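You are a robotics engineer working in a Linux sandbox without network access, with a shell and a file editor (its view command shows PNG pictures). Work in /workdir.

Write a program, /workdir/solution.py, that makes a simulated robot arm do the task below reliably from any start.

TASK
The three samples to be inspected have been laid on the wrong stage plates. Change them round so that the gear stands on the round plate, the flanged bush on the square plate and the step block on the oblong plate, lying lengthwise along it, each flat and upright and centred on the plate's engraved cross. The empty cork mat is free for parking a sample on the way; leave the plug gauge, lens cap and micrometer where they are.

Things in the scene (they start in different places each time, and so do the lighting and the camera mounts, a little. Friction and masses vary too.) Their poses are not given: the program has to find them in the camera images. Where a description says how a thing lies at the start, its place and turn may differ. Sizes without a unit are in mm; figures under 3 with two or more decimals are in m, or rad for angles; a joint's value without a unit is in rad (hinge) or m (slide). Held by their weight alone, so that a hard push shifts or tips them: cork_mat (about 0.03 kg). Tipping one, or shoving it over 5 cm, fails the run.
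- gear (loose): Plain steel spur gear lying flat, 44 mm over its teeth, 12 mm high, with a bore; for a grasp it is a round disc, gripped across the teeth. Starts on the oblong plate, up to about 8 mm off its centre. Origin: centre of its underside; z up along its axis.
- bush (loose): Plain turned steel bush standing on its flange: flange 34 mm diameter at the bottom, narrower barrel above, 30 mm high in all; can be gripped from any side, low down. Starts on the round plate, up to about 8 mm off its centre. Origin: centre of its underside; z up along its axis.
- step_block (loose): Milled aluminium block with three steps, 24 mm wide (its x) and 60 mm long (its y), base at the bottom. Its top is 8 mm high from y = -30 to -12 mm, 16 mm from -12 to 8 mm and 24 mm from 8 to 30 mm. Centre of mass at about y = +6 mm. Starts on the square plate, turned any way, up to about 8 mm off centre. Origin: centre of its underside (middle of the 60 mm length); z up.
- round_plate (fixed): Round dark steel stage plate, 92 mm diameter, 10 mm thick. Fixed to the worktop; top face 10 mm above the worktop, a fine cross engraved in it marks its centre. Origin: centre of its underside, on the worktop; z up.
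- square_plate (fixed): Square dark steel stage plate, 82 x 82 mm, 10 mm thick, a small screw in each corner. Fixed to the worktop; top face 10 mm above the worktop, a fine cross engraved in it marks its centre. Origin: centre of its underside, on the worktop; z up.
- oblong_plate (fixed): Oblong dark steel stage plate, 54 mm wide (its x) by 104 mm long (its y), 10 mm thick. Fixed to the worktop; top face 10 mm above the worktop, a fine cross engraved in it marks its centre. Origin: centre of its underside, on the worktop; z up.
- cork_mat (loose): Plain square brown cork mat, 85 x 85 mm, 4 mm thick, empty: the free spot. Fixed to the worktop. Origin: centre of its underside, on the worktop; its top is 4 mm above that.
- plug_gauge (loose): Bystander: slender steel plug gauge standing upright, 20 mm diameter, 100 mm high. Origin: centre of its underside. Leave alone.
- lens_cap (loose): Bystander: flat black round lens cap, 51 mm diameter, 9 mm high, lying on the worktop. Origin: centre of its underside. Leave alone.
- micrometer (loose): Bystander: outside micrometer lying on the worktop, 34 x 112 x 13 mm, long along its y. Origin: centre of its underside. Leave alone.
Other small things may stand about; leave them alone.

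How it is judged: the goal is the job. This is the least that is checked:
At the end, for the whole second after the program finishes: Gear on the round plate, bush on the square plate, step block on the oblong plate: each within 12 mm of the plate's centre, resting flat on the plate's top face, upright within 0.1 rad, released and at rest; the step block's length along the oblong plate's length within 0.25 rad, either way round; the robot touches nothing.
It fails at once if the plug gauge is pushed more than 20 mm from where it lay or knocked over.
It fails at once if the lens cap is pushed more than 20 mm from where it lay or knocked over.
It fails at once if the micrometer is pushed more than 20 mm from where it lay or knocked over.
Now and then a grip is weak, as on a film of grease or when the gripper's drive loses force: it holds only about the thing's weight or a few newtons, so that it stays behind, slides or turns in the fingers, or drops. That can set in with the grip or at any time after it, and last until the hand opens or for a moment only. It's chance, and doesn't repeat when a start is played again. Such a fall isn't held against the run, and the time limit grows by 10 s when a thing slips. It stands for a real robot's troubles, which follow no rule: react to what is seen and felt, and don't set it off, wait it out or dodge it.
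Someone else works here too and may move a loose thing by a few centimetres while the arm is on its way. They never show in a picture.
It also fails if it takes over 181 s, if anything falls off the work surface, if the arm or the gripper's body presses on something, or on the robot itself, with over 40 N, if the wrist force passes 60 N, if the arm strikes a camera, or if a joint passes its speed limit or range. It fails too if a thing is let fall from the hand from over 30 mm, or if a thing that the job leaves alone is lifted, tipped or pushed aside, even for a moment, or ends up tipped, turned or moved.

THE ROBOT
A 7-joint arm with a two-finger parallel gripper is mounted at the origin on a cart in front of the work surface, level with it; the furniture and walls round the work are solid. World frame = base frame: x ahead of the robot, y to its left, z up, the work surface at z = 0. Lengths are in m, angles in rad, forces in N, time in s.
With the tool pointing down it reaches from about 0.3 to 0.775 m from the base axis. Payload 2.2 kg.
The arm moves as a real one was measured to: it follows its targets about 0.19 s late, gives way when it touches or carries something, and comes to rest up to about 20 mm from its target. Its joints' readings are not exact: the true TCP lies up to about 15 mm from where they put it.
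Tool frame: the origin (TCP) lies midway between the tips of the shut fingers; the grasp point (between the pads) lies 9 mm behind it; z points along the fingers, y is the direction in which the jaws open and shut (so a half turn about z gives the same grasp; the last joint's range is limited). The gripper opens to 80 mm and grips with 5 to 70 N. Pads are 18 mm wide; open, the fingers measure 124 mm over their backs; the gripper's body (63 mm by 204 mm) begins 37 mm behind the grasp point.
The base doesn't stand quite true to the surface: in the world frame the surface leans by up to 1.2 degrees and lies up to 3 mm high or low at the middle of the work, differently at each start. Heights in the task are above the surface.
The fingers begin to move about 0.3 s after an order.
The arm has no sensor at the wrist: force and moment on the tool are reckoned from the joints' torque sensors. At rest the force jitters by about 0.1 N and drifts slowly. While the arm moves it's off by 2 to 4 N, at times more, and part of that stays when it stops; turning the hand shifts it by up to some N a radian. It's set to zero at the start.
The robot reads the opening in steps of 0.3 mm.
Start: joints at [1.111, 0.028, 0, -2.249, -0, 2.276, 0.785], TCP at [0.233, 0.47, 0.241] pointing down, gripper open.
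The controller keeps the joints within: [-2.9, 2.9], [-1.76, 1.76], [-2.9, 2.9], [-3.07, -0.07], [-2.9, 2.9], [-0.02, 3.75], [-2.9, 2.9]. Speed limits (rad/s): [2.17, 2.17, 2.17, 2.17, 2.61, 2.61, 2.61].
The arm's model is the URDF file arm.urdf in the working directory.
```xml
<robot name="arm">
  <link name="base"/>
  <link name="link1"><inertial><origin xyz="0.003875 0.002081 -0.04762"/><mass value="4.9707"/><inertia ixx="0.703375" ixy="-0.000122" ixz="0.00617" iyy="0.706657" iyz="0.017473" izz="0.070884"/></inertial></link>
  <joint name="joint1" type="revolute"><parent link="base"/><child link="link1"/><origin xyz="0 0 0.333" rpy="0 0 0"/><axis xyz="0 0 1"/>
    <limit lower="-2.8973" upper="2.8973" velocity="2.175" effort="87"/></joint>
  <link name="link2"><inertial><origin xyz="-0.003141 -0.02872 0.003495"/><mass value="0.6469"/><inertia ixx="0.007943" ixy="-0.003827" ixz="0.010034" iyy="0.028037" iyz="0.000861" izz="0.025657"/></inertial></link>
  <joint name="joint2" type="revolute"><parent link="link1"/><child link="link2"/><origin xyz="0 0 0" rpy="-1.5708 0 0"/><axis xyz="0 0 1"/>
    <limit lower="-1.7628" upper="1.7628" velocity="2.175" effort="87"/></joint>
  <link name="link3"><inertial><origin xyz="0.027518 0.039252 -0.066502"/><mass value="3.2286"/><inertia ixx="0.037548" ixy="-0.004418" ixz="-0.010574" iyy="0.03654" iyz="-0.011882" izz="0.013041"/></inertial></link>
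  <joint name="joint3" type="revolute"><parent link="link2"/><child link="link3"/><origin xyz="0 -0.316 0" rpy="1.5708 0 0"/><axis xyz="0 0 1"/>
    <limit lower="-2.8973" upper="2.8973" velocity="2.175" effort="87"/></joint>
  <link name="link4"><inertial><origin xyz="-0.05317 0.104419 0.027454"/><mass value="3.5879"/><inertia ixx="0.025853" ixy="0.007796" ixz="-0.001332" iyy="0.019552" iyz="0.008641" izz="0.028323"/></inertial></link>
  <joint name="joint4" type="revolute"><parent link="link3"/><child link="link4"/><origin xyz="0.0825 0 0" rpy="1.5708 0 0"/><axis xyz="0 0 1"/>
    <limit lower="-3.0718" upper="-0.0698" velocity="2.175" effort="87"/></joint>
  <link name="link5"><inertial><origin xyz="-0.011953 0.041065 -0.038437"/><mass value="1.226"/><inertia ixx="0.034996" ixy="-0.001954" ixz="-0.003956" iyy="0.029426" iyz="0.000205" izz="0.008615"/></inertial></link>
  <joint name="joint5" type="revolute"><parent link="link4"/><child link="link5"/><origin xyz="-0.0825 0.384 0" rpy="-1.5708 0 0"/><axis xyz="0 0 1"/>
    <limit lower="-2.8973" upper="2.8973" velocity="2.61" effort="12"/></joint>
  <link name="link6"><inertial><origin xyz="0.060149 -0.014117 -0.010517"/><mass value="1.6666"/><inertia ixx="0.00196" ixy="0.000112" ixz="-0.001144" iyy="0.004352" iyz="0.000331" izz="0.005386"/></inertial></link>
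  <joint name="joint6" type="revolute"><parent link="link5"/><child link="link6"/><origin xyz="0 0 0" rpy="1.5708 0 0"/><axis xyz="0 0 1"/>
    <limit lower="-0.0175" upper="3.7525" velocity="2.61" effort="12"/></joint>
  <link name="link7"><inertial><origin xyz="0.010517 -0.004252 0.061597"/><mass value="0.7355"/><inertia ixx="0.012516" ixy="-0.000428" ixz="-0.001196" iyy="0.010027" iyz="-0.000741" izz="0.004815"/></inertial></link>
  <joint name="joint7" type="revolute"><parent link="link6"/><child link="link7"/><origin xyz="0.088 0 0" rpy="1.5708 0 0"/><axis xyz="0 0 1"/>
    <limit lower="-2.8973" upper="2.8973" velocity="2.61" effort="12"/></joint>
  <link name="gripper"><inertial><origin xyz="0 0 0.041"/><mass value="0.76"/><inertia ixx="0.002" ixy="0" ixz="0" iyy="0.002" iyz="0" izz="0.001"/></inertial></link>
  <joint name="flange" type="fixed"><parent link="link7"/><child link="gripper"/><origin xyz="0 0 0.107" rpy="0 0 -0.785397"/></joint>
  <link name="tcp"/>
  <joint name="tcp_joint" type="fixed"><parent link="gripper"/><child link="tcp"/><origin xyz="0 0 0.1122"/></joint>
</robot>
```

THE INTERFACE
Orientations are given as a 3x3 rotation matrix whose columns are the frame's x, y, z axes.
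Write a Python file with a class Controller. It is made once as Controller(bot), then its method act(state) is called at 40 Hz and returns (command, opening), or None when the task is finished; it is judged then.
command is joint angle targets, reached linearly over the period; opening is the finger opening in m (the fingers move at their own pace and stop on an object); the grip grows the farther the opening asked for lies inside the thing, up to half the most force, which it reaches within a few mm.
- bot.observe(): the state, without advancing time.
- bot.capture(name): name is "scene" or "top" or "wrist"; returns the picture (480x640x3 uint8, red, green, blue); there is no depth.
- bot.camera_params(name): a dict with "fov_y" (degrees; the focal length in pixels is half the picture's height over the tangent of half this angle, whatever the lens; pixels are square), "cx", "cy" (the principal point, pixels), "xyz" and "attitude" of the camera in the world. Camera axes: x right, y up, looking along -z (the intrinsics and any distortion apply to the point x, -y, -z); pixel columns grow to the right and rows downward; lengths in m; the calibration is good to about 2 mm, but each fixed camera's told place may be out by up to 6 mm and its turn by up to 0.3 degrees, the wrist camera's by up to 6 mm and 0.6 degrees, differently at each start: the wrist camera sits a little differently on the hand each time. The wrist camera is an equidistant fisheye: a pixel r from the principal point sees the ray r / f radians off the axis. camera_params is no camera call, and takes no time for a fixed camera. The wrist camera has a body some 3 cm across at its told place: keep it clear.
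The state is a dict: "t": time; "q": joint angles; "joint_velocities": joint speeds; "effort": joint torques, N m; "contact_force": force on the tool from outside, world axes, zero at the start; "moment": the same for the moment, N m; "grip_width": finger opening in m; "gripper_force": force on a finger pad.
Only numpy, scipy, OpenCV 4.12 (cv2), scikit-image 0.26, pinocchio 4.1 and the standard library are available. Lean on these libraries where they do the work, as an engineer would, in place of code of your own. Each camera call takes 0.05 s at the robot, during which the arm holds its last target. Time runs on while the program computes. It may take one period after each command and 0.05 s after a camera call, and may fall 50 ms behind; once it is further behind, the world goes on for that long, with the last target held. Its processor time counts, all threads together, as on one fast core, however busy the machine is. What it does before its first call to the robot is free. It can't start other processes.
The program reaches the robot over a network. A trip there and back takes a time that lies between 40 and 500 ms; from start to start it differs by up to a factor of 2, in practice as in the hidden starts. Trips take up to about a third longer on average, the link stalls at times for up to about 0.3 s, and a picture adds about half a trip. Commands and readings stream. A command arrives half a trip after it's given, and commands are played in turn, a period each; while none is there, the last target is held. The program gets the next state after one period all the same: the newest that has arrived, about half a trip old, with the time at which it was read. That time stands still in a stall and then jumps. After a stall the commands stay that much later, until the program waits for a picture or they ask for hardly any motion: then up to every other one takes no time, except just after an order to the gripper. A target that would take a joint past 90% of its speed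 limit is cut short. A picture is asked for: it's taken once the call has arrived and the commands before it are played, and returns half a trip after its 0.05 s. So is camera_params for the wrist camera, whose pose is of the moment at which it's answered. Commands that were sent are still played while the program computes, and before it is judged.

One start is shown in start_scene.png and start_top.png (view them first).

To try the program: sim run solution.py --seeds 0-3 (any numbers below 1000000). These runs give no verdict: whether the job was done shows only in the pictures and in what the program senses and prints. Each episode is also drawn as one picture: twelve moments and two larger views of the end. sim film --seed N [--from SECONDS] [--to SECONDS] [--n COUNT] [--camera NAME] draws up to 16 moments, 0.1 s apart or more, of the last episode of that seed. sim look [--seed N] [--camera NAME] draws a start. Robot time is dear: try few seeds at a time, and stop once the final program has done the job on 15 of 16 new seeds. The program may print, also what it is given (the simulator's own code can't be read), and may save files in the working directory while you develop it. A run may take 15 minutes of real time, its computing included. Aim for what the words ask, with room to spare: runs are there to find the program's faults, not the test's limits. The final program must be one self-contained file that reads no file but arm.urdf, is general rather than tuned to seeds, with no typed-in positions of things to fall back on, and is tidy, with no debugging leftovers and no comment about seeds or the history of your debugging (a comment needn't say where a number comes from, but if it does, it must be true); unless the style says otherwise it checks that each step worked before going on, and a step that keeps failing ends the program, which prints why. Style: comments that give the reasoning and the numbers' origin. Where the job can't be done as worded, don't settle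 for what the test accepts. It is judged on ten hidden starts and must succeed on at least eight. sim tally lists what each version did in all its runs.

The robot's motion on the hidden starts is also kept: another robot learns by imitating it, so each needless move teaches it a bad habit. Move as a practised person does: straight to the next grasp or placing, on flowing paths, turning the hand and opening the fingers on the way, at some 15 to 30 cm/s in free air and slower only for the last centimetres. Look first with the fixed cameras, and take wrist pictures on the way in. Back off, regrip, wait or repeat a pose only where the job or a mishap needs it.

```bash
cd /workdir; ls -la; sim --help; nproc; python -V
```

View /workdir/start_scene.png

View /workdir/start_top.png

```text
total 968
drwxr-xr-x  3 agent agent   4096 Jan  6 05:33 .
drwxr-xr-x 23 root  root    4096 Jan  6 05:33 ..
-rw-r--r--  1 agent agent   3571 Jan  1  1970 arm.urdf
drwxr-xr-x  2 agent agent   4096 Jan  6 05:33 pics
-rw-r--r--  1 agent agent 550739 Jan  1  1970 start_scene.png
-rw-r--r--  1 agent agent 418188 Jan  1  1970 start_top.png
usage: sim [-h] {run,look,film,tally} ...

positional arguments:
  {run,look,film,tally}

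options:
  -h, --help            show this help message and exit
4
Python 3.13.15
```

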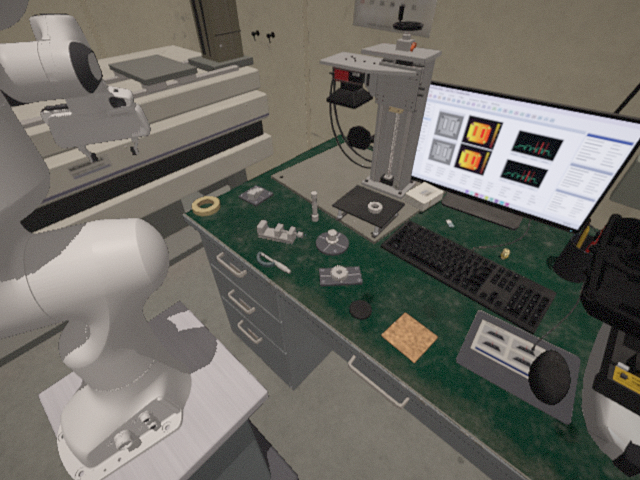

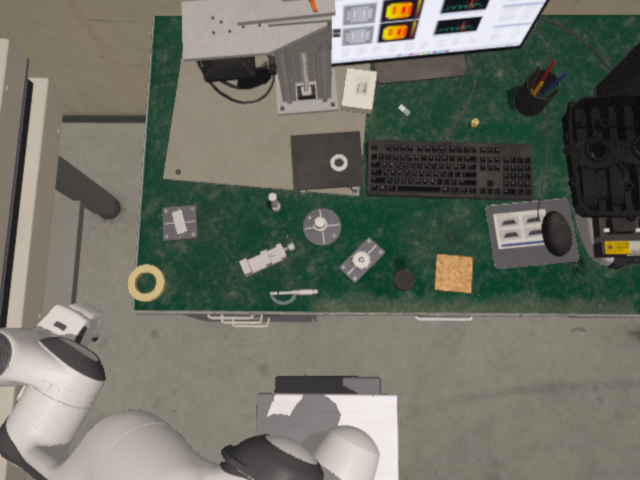

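```bash
cd /workdir; for c in run look film tally; do sim $c --help; done; ls pics; cat arm.urdf | head -5; python -c "import cv2,pinocchio,skimage,scipy;print('ok')"; python -c "import matplotlib"; pip list 2>/dev/null
```

```text
usage: sim run [-h] [--seeds SEEDS] [--film] program

positional arguments:
  program

options:
  -h, --help     show this help message and exit
  --seeds SEEDS
  --film
usage: sim look [-h] [--seed SEED] [--camera CAMERA]

options:
  -h, --help       show this help message and exit
  --seed SEED
  --camera CAMERA
usage: sim film [-h] [--seed SEED] [--from START] [--to STOP] [--n N]
                [--camera CAMERA]

options:
  -h, --help       show this help message and exit
  --seed SEED
  --from START
  --to STOP
  --n N
  --camera CAMERA
usage: sim tally [-h] [program]

positional arguments:
  program

options:
  -h, --help  show this help message and exit
<robot name="arm">
  <link name="base"/>
  <link name="link1"><inertial><origin xyz="0.003875 0.002081 -0.04762"/><mass value="4.9707"/><inertia ixx="0.703375" ixy="-0.000122" ixz="0.00617" iyy="0.706657" iyz="0.017473" izz="0.070884"/></inertial></link>
  <joint name="joint1" type="revolute"><parent link="base"/><child link="link1"/><origin xyz="0 0 0.333" rpy="0 0 0"/><axis xyz="0 0 1"/>
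    <limit lower="-2.8973" upper="2.8973" velocity="2.175" effort="87"/></joint>
ok
Traceback (most recent call last):
  File "<string>", line 1, in <module>
    import matplotlib
ModuleNotFoundError: No module named 'matplotlib'
```

```bash
cd /workdir; time sim look --seed 1 --camera top; sim look --seed 2 --camera top;  sim look --seed 1 --camera wrist; ls -la pics
```

```text
picture: /workdir/pics/look_1.png
picture: /workdir/pics/look_2.png
picture: /workdir/pics/look_3.png
total 1260
drwxr-xr-x 2 agent agent   4096 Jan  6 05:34 .
drwxr-xr-x 3 agent agent   4096 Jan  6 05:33 ..
-rw-r--r-- 1 agent agent 417131 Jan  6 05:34 look_1.png
-rw-r--r-- 1 agent agent 424897 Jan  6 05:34 look_2.png
-rw-r--r-- 1 agent agent 437342 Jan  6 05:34 look_3.png

real	0m5.376s
user	0m0.024s
sys	0m0.008s
```

```bash
cd /workdir; mkdir -p dev; for s in 3 4 5 6 7 8 9 10 11 12; do sim look --seed $s --camera top; done; python -c "
import cv2,numpy as np
ims=[cv2.imread(f'pics/look_{i}.png') for i in [1,2]+list(range(4,14))]
print(ims[0].shape)
ims=[i[130:340,100:560] for i in ims]
cv2.imwrite('dev/m.png',cv2.resize(np.vstack([np.hstack(ims[i:i+3]) for i in range(0,12,3)]),None,fx=1.4,fy=1.4,interpolation=cv2.INTER_CUBIC))"
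```

View /workdir/dev/m.png

View /workdir/pics/look_3.png

```text
picture: /workdir/pics/look_4.png
picture: /workdir/pics/look_5.png
picture: /workdir/pics/look_6.png
picture: /workdir/pics/look_7.png
picture: /workdir/pics/look_8.png
picture: /workdir/pics/look_9.png
picture: /workdir/pics/look_10.png
picture: /workdir/pics/look_11.png
picture: /workdir/pics/look_12.png
picture: /workdir/pics/look_13.png
(480, 640, 3)
```

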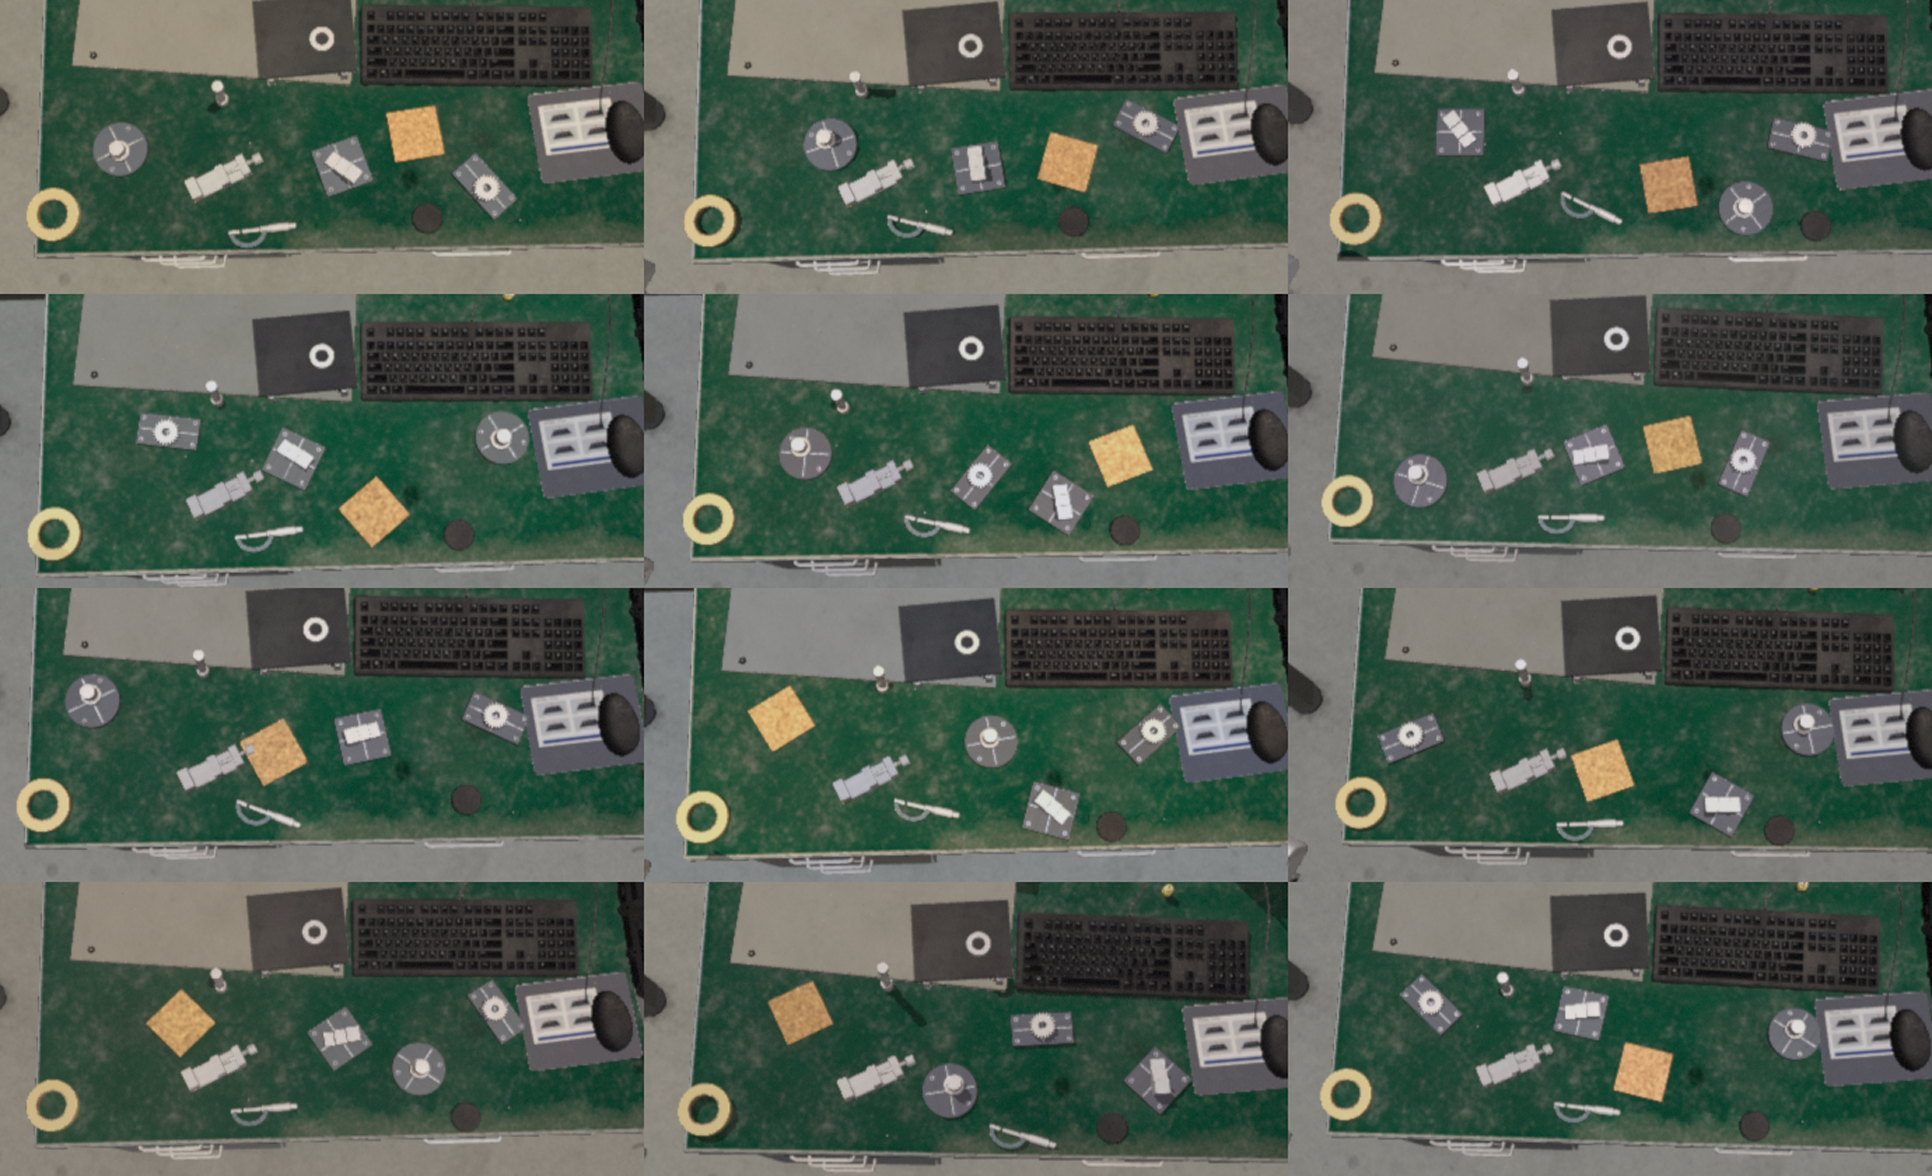

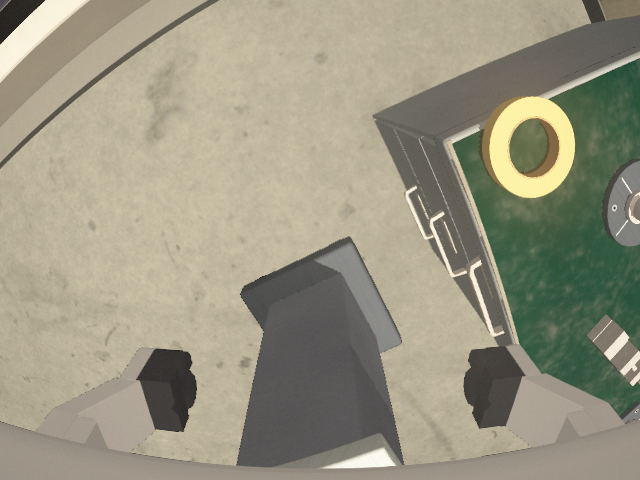

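```bash
cd /workdir; cat > dev/probe0.py <<'E'
import numpy as np, pickle, time, os
class Controller:
    def __init__(s,bot):
        s.bot=bot; d={}
        st=bot.observe(); print(st); d['st']=st
        for n in ['top','scene','wrist']:
            d[n]=bot.capture(n); print(n,bot.observe()['t']); d[n+'_p']=bot.camera_params(n); print(n,bot.observe()['t'],d[n+'_p'])
        k=len([f for f in os.listdir('/workdir/dev') if f.startswith('s0_')])
        pickle.dump(d,open(f'/workdir/dev/s0_{time.time_ns()}.pkl','wb'))
    def act(s,st):
        return None
E
time sim run dev/probe0.py --seeds 0-2; ls dev
```

```text
seed 0: ran (3.23 s)
  peaks (forces smoothed over 0.04 s; joint_speed as a share of its limit): {'wrist_N': 0.03, 'joint_speed': 0.0}
  printed:
    {'t': 0.0, 'q': array([ 1.11089513e+00,  3.10298436e-02,  1.09684244e-04, -2.24860643e+00,
           -3.43370608e-07,  2.27630086e+00,  7.85409820e-01]), 'joint_velocities': array([-0.00305002, -0.00213024, -0.00246862, -0.00043817,  0.00134911,
            0.0044132 ,  0.00025167]), 'effort': array([ -0.17348125, -29.94902894,  -0.1073576 ,  20.99077672,
             0.46946418,   2.33698188,   0.06360394]), 'contact_force': array([0., 0., 0.]), 'moment': array([-0.00447567, -0.00289503, -0.00673212]), 'gripper_force': 0.0, 'grip_width': 0.080431}
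    top 0.3833
    top 0.3833 {'fov_y': 45.802120517627245, 'cx': 320.6619622012035, 'cy': 246.16709095365857, 'xyz': array([0.26208062, 0.01039672, 1.33653712]), 'attitude': array([[ 2.58384979e-03,  9.83004247e-01, -1.83564629e-01],
           [-9.99958592e-01,  9.38114472e-04, -9.05170181e-03],
           [-8.72565669e-03,  1.83580417e-01,  9.82965968e-01]])}
    scene 0.9167
    scene 0.9167 {'fov_y': 72.48031622906093, 'cx': 316.73604421075316, 'cy': 239.93146395907826, 'xyz': array([ 0.01109083, -0.41840756,  0.59776953]), 'attitude': array([[ 0.63775154,  0.53025378, -0.5586626 ],
           [-0.76946986,  0.40613198, -0.49292287],
           [-0.03448347,  0.74423635,  0.6670256 ]])}
    wrist 1.4417
    wrist 1.775 {'fov_y': 61.57818722262283, 'cx': 320.6888596998857, 'cy': 236.88642237904727, 'xyz': array([0.25850652, 0.53609288, 0.33196219]), 'attitude': array([[ 8.96116666e-01,  4.19858339e-01,  1.43853731e-01],
           [-4.43818316e-01,  8.47393372e-01,  2.91461449e-01],
           [ 4.71821587e-04, -3.25028382e-01,  9.45704144e-01]])}
seed 1: ran (3.11 s)
  peaks (forces smoothed over 0.04 s; joint_speed as a share of its limit): {'wrist_N': 0.04, 'joint_speed': 0.0}
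  printed:
    {'t': 0.0, 'q': array([ 1.11090102e+00,  3.10719336e-02,  1.01263508e-04, -2.24860711e+00,
            1.48196895e-06,  2.27632116e+00,  7.85397450e-01]), 'joint_velocities': array([-0.00261405, -0.00078621,  0.00330465,  0.00214778,  0.00170789,
            0.00224109,  0.00124598]), 'effort': array([ -0.45882314, -29.5336794 ,  -0.37459062,  21.20868478,
             0.49770311,   2.3782379 ,   0.0628153 ]), 'contact_force': array([0., 0., 0.]), 'moment': array([ 0.00664333, -0.01519963,  0.00449696]), 'gripper_force': 0.0, 'grip_width': 0.080431}
    top 0.3417
    top 0.3417 {'fov_y': 45.802120517627245, 'cx': 320.6619622012035, 'cy': 246.16709095365857, 'xyz': array([0.28343471, 0.01604084, 1.33268992]), 'attitude': array([[-0.01900171,  0.98948798, -0.14336137],
           [-0.99980638, -0.01807178,  0.00778604],
           [ 0.0051134 ,  0.14348156,  0.98963978]])}
    scene 0.8417
    scene 0.8417 {'fov_y': 72.48031622906093, 'cx': 316.73604421075316, 'cy': 239.93146395907826, 'xyz': array([ 0.03709552, -0.39267986,  0.61022716]), 'attitude': array([[ 0.64383537,  0.52227533, -0.55919988],
           [-0.76504716,  0.42661942, -0.48238856],
           [-0.01337412,  0.73839309,  0.67423793]])}
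    wrist 1.35
    wrist 1.6583 {'fov_y': 61.57818722262283, 'cx': 320.6888596998857, 'cy': 236.88642237904727, 'xyz': array([0.25851069, 0.53609274, 0.33194237]), 'attitude': array([[ 8.96116541e-01,  4.19854736e-01,  1.43865026e-01],
           [-4.43818569e-01,  8.47385394e-01,  2.91484257e-01],
           [ 4.71923771e-04, -3.25053834e-01,  9.45695396e-01]])}
seed 2: ran (3.61 s)
  peaks (forces smoothed over 0.04 s; joint_speed as a share of its limit): {'wrist_N': 0.03, 'joint_speed': 0.0}
  printed:
    {'t': 0.0, 'q': array([ 1.11090937e+00,  3.10273106e-02,  1.05057976e-04, -2.24860828e+00,
           -5.02985787e-06,  2.27632129e+00,  7.85401641e-01]), 'joint_velocities': array([ 0.00185953,  0.00120769,  0.00154713, -0.00230465,  0.00128907,
            0.00101069,  0.00030023]), 'effort': array([ -0.10292725, -30.03658963,  -0.05983839,  20.94471508,
             0.47265978,   2.33051641,   0.04161701]), 'contact_force': array([0., 0., 0.]), 'moment': array([ 0.0016731 ,  0.00872867, -0.00475396]), 'gripper_force': 0.0, 'grip_width': 0.080431}
    top 0.4333
    top 0.4333 {'fov_y': 45.802120517627245, 'cx': 320.6619622012035, 'cy': 246.16709095365857, 'xyz': array([ 0.24289001, -0.01177497,  1.35645247]), 'attitude': array([[-0.02896099,  0.98273263, -0.18275078],
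           [-0.99933895, -0.03248543, -0.01632083],
           [-0.02197575,  0.1821573 ,  0.9830238 ]])}
    scene 1.075
    scene 1.075 {'fov_y': 72.48031622906093, 'cx': 316.73604421075316, 'cy': 239.93146395907826, 'xyz': array([ 0.00409101, -0.42040876,  0.60002781]), 'attitude': array([[ 0.64744764,  0.51093988, -0.56546617],
           [-0.76208057,  0.42753657, -0.48625682],
           [-0.00669053,  0.74575661,  0.6661849 ]])}
    wrist 1.7167
    wrist 2.1167 {'fov_y': 61.57818722262283, 'cx': 320.6888596998857, 'cy': 236.88642237904727, 'xyz': array([0.25850895, 0.53609498, 0.33195933]), 'attitude': array([[ 8.96116551e-01,  4.19859376e-01,  1.43851422e-01],
           [-4.43818550e-01,  8.47395107e-01,  2.91456047e-01],
           [ 4.71563299e-04, -3.25022517e-01,  9.45706160e-01]])}
3 run
m.png
probe0.py
s0_1799213709013572939.pkl
s0_1799213709838369568.pkl
s0_1799213710196960652.pkl

real	0m6.812s
user	0m0.023s
sys	0m0.008s
```

```bash
cd /workdir; cat > dev/common.py <<'E'
import numpy as np, cv2, pickle, glob, pinocchio as pin
np.set_printoptions(precision=4,suppress=True,linewidth=200)
M=pin.buildModelFromUrdf('/workdir/arm.urdf');D=M.createData();F=M.getFrameId('tcp')
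def fk(q):
    pin.framesForwardKinematics(M,D,q);return D.oMf[F].homogeneous.copy()
def proj(p,P):
    c=(P-p['xyz'])@p['attitude'];f=240/np.tan(np.radians(p['fov_y'])/2)
    return np.stack([p['cx']+f*c[...,0]/-c[...,2],p['cy']-f*c[...,1]/-c[...,2]],-1)
def rect(im,p,z,x0=.25,x1=.8,y0=-.55,y1=.5,r=.001):
    X,Y=np.meshgrid(np.arange(x1,x0,-r),np.arange(y1,y0,-r),indexing='ij')
    uv=proj(p,np.stack([X,Y,X*0+z],-1)).astype(np.float32)
    return cv2.remap(im,uv[...,0],uv[...,1],cv2.INTER_CUBIC)
E
cat > dev/a.py <<'E'
from common import *
fs=sorted(glob.glob('s0_*.pkl'))
for f in fs:
    d=pickle.load(open(f,'rb'));T=fk(d['st']['q']);p=d['wrist_p']
    print(T[:3,3],T[:3,:3].T@(p['xyz']-T[:3,3]),'\n',T[:3,:3].T@p['attitude'], d['top_p']['xyz'])
d=pickle.load(open(fs[0],'rb'))
a=np.vstack([rect(d['top'],d['top_p'],0,r=.0007),rect(d['scene'],d['scene_p'],0,r=.0007)])
cv2.imwrite('m.png',a[...,::-1])
cv2.imwrite('m2.png',cv2.resize(np.vstack([pickle.load(open(f,'rb'))['wrist'][320:] for f in fs])[...,::-1],None,fx=2.5,fy=2.5,interpolation=cv2.INTER_CUBIC))
E
cd dev; python a.py
```

View /workdir/dev/m.png

View /workdir/dev/m2.png

```text
[0.2329 0.4702 0.2394] [ 0.0701 -0.0062 -0.0927] 
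 [[-0.0001  0.9468  0.3219]
 [ 1.      0.0002 -0.0004]
 [-0.0005  0.3219 -0.9468]] [0.2834 0.016  1.3327]
[0.2329 0.4702 0.2395] [ 0.0701 -0.0062 -0.0927] 
 [[-0.0001  0.9468  0.3219]
 [ 1.      0.0002 -0.0004]
 [-0.0005  0.3219 -0.9468]] [0.2621 0.0104 1.3365]
[0.2329 0.4702 0.2395] [ 0.0701 -0.0062 -0.0927] 
 [[-0.0001  0.9468  0.3219]
 [ 1.      0.0002 -0.0004]
 [-0.0005  0.3219 -0.9468]] [ 0.2429 -0.0118  1.3565]
```

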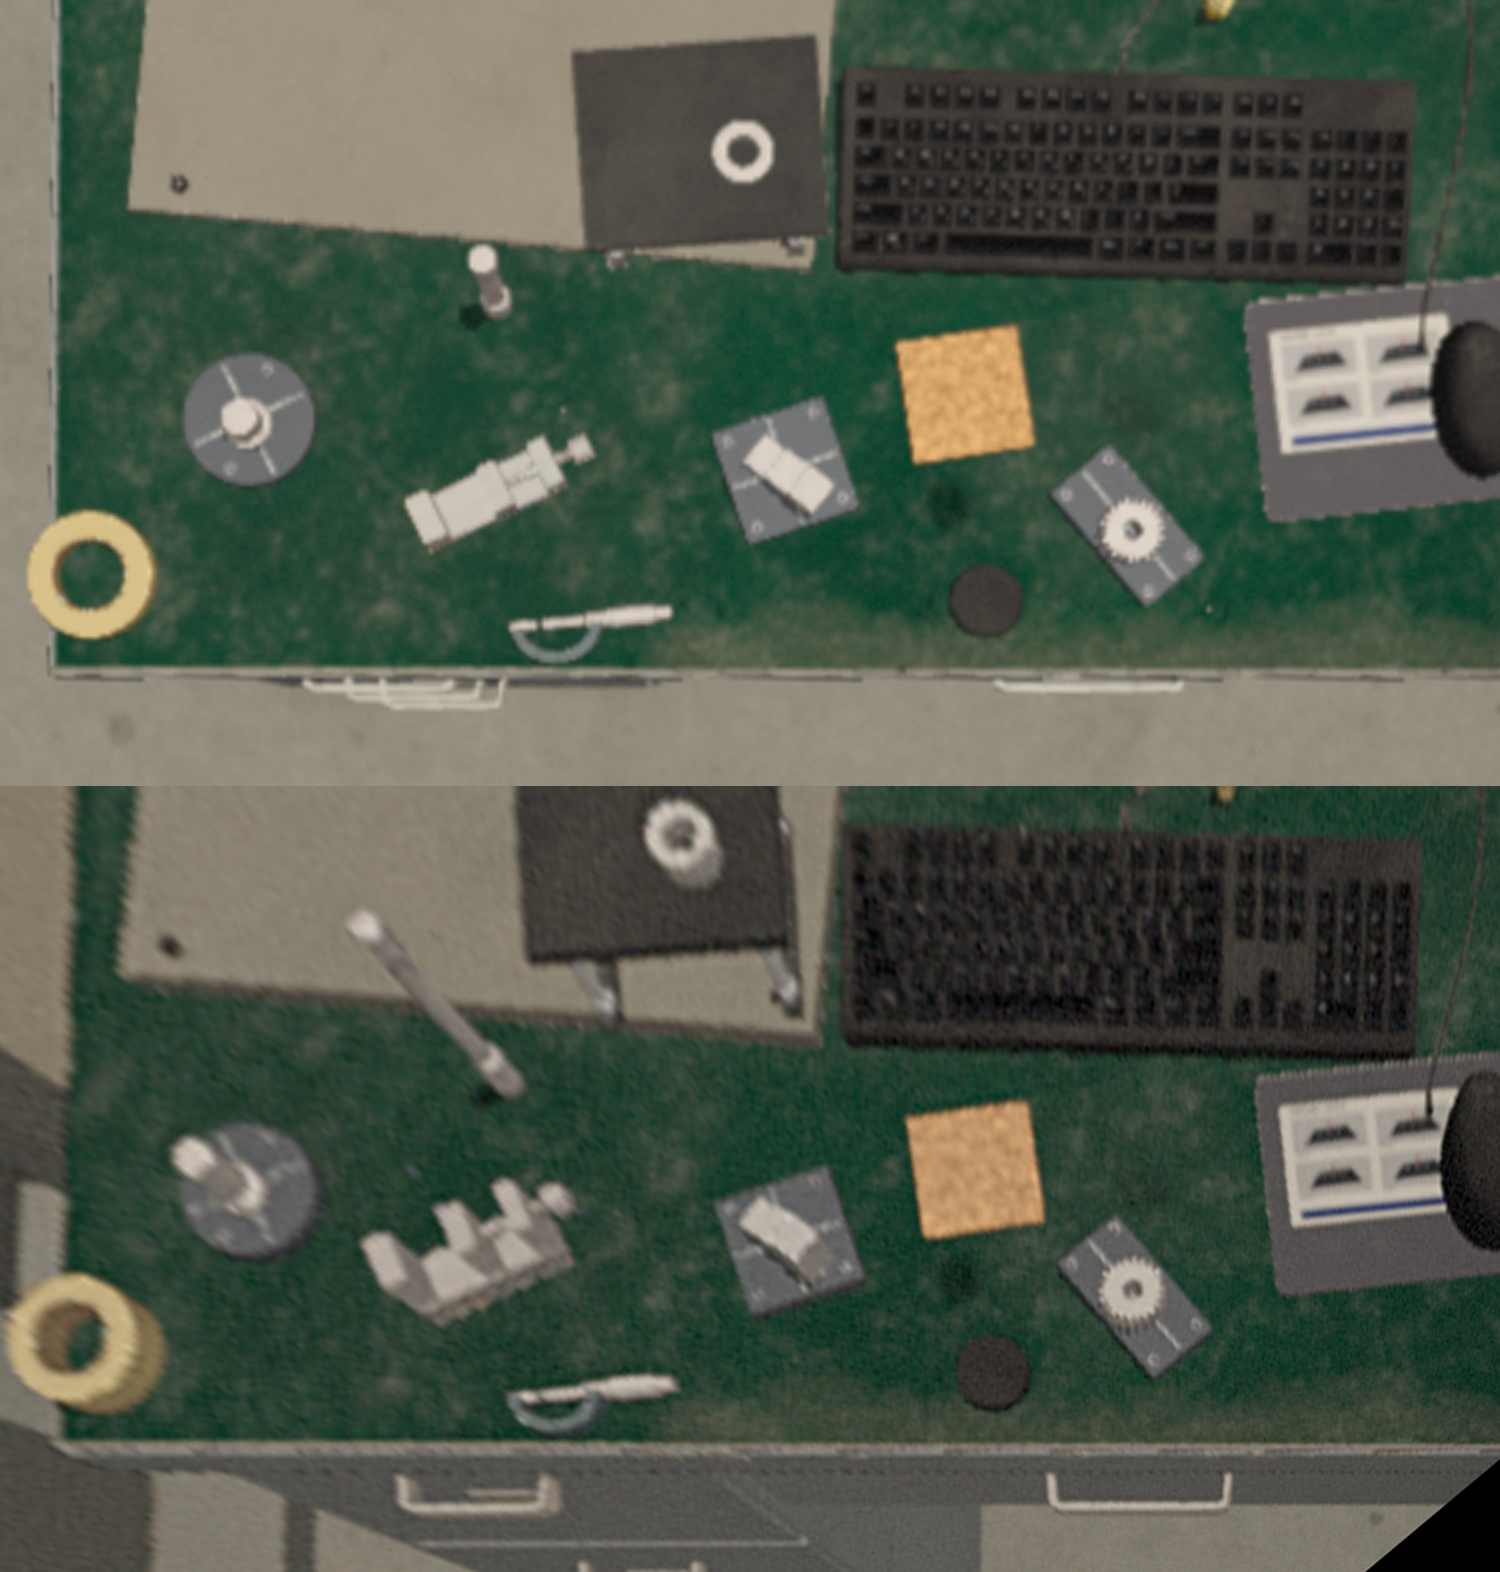

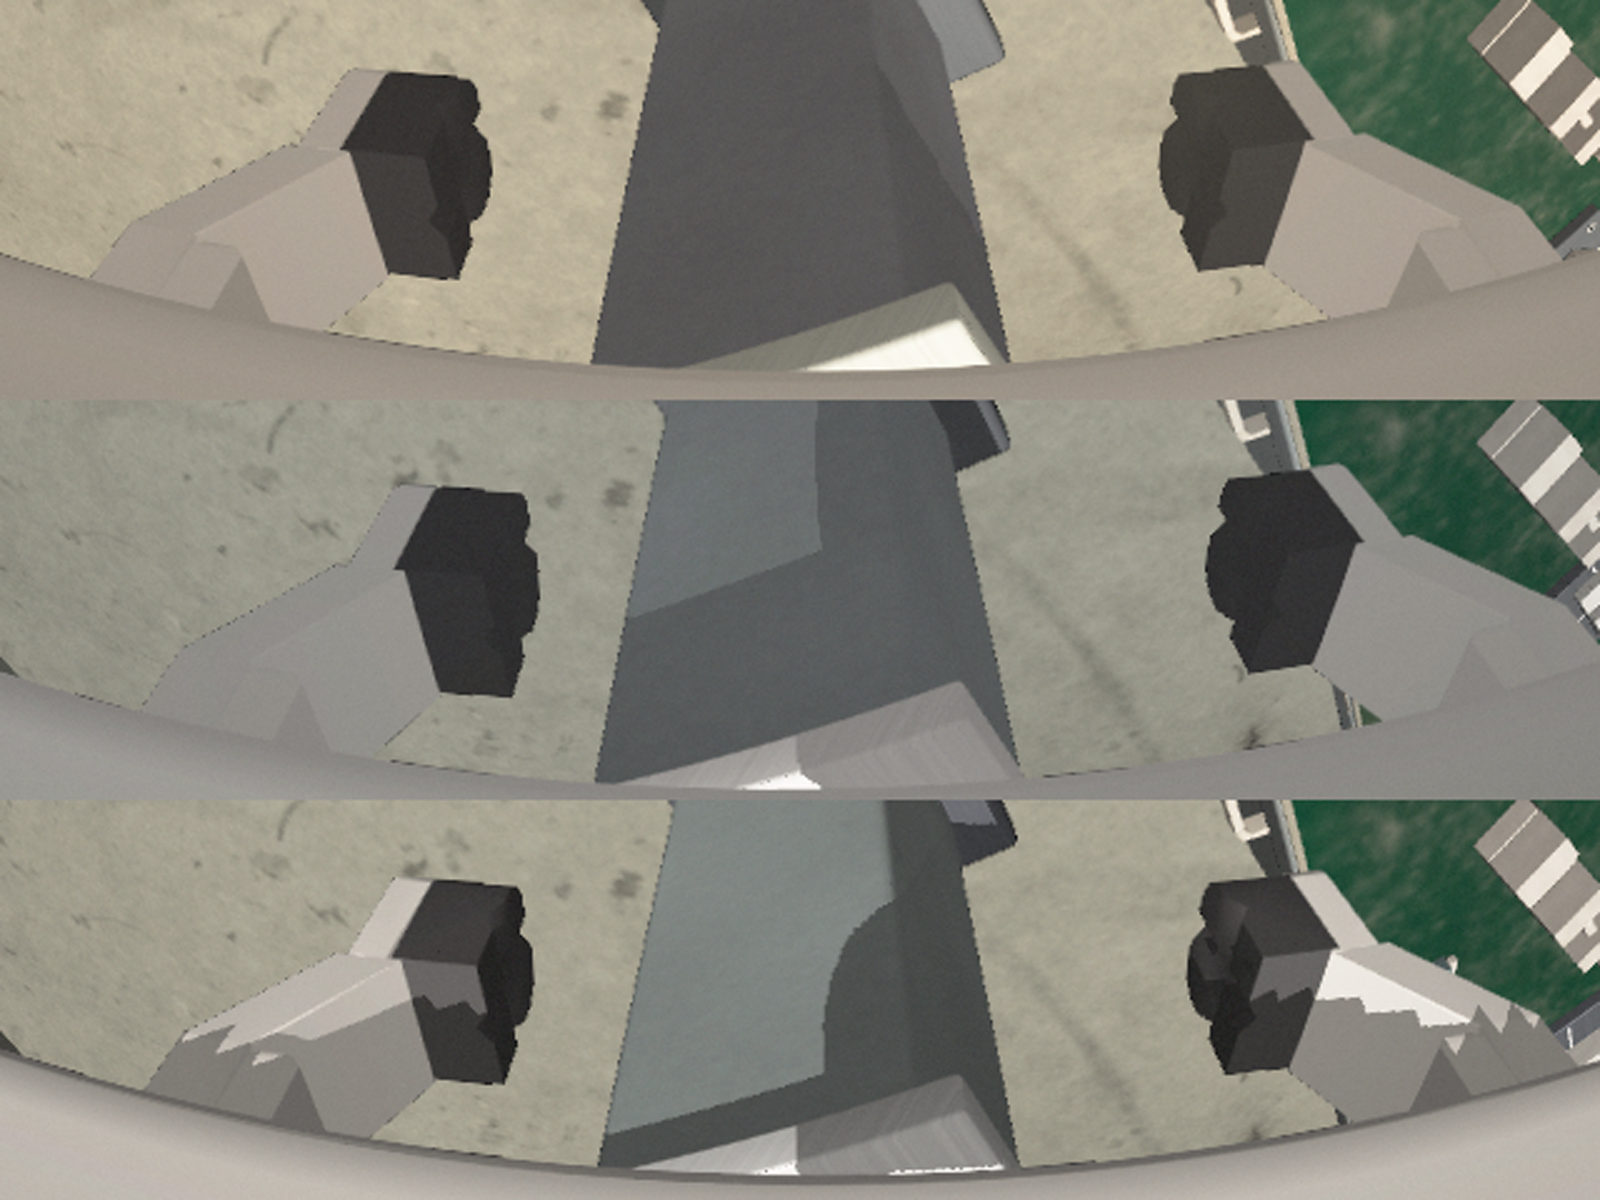

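```bash
cd /workdir; cat > dev/probe1.py <<'E'
import numpy as np, pickle, time, pinocchio as pin
M=pin.buildModelFromUrdf('arm.urdf');D=M.createData();F=M.getFrameId('tcp')
def fk(q):
    pin.framesForwardKinematics(M,D,q);return D.oMf[F].homogeneous.copy()
def Rd(y,tilt=0):
    c,s=np.cos(y),np.sin(y);return np.array([[c,s,0],[s,-c,0],[0,0,-1]])@pin.exp3(np.array([0,tilt,0.]))
def ik(p,R,q):
    q=q.copy();I=[0,1,3,4,5,6]
    for _ in range(8):
        T=fk(q);e=np.r_[p-T[:3,3],pin.log3(R@T[:3,:3].T)]
        if abs(e).max()<1e-6:break
        J=pin.computeFrameJacobian(M,D,q,F,pin.LOCAL_WORLD_ALIGNED)
        q[I]+=np.linalg.solve(J[:,I],e)
    return q
class Controller:
    def __init__(s,bot):
        s.bot=bot;s.log=[];s.pics=[];s.g=s.run();s.w=.08
        s.q=bot.observe()['q'].copy();s.x=np.r_[fk(s.q)[:3,3],1.111,0]
    def move(s,x,v=.22,hold=.6):
        x=np.array(x,float);d=x-s.x;T=max(np.linalg.norm(d[:3])/v*1.3,abs(d[3])/1.,abs(d[4])/.5,.6);n=int(T*40);x0=s.x
        for i in range(1,n+1):
            u=i/n;s.x=x0+d*(10*u**3-15*u**4+6*u**5);s.q=ik(s.x[:3],Rd(s.x[3],s.x[4]),s.q);yield
        for i in range(int(hold*40)):yield
    def pic(s):
        a=s.bot.observe();im=s.bot.capture('wrist');s.pics.append(dict(im=im,st=s.bot.observe(),before=a))
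    def run(s):
        s.pic()
        yield from s.move([.46,.326,.16,.6,0]);s.pic()
        yield from s.move([.49,.326,.10,.3,0]);s.pic()
        yield from s.move([.506,.326,.07,.3,0]);s.pic()
        yield from s.move([.48,.3,.16,0,0],hold=0)
        yield from s.move([.46,-.05,.16,0,0]);s.pic()
        yield from s.move([.46,-.05,.10,0,0]);s.pic()
        yield from s.move([.471,-.06,.10,1.5,0]);s.pic()
        yield from s.move([.48,-.05,.10,2.8,0]);s.pic()
        yield from s.move([.471,-.04,.10,-1.5,0]);s.pic()
        yield from s.move([.42,-.05,.12,0,.35]);s.pic()
        yield from s.move([.49,-.05,.12,0,-.35]);s.pic()
        yield from s.move([.51,-.176,.09,0,0]);s.pic()
        for w in [.055,.03,.005]:
            s.w=w
            for i in range(40):yield
            s.pic()
        s.w=.08
        yield from s.move([.42,-.289,.10,-.3,0]);s.pic()
        yield from s.move([.431,-.289,.06,-.3,0]);s.pic()
        yield from s.move([.431,-.289,.12,-.3,0],hold=1.5)
        pickle.dump((s.log,s.pics),open('/workdir/dev/p1.pkl','wb'))
    def act(s,st):
        try: next(s.g)
        except StopIteration: return None
        s.log.append(dict(st,cmd=s.q.copy(),w=s.w,npic=len(s.pics)))
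        return s.q,s.w
E
time sim run dev/probe1.py --seeds 1; cd dev; python -c "
from common import *
log,pics=pickle.load(open('p1.pkl','rb'))
ims=[p['im'] for p in pics];print(len(ims))
cv2.imwrite('m.png',np.vstack([np.hstack(ims[i:i+3]) for i in range(0,9,3)])[...,::-1])
cv2.imwrite('m2.png',np.vstack([np.hstack(ims[i:i+3]) for i in range(9,18,3)])[...,::-1])
"
```

View /workdir/dev/m.png

View /workdir/dev/m2.png

```text
seed 1: ran (41.47 s)
  peaks (forces smoothed over 0.04 s; joint_speed as a share of its limit): {'wrist_N': 2.08, 'joint_speed': 0.91}
seed 1 drawn, picture: /workdir/pics/film_4_1.png
1 run
17

real	0m42.735s
user	0m0.032s
sys	0m0.004s
Traceback (most recent call last):
  File "<string>", line 6, in <module>
    cv2.imwrite('m2.png',np.vstack([np.hstack(ims[i:i+3]) for i in range(9,18,3)])[...,::-1])
                         ~~~~~~~~~^^^^^^^^^^^^^^^^^^^^^^^^^^^^^^^^^^^^^^^^^^^^^^^^
ValueError: all the input array dimensions except for the concatenation axis must match exactly, but along dimension 1, the array at index 0 has size 1920 and the array at index 2 has size 1280
```

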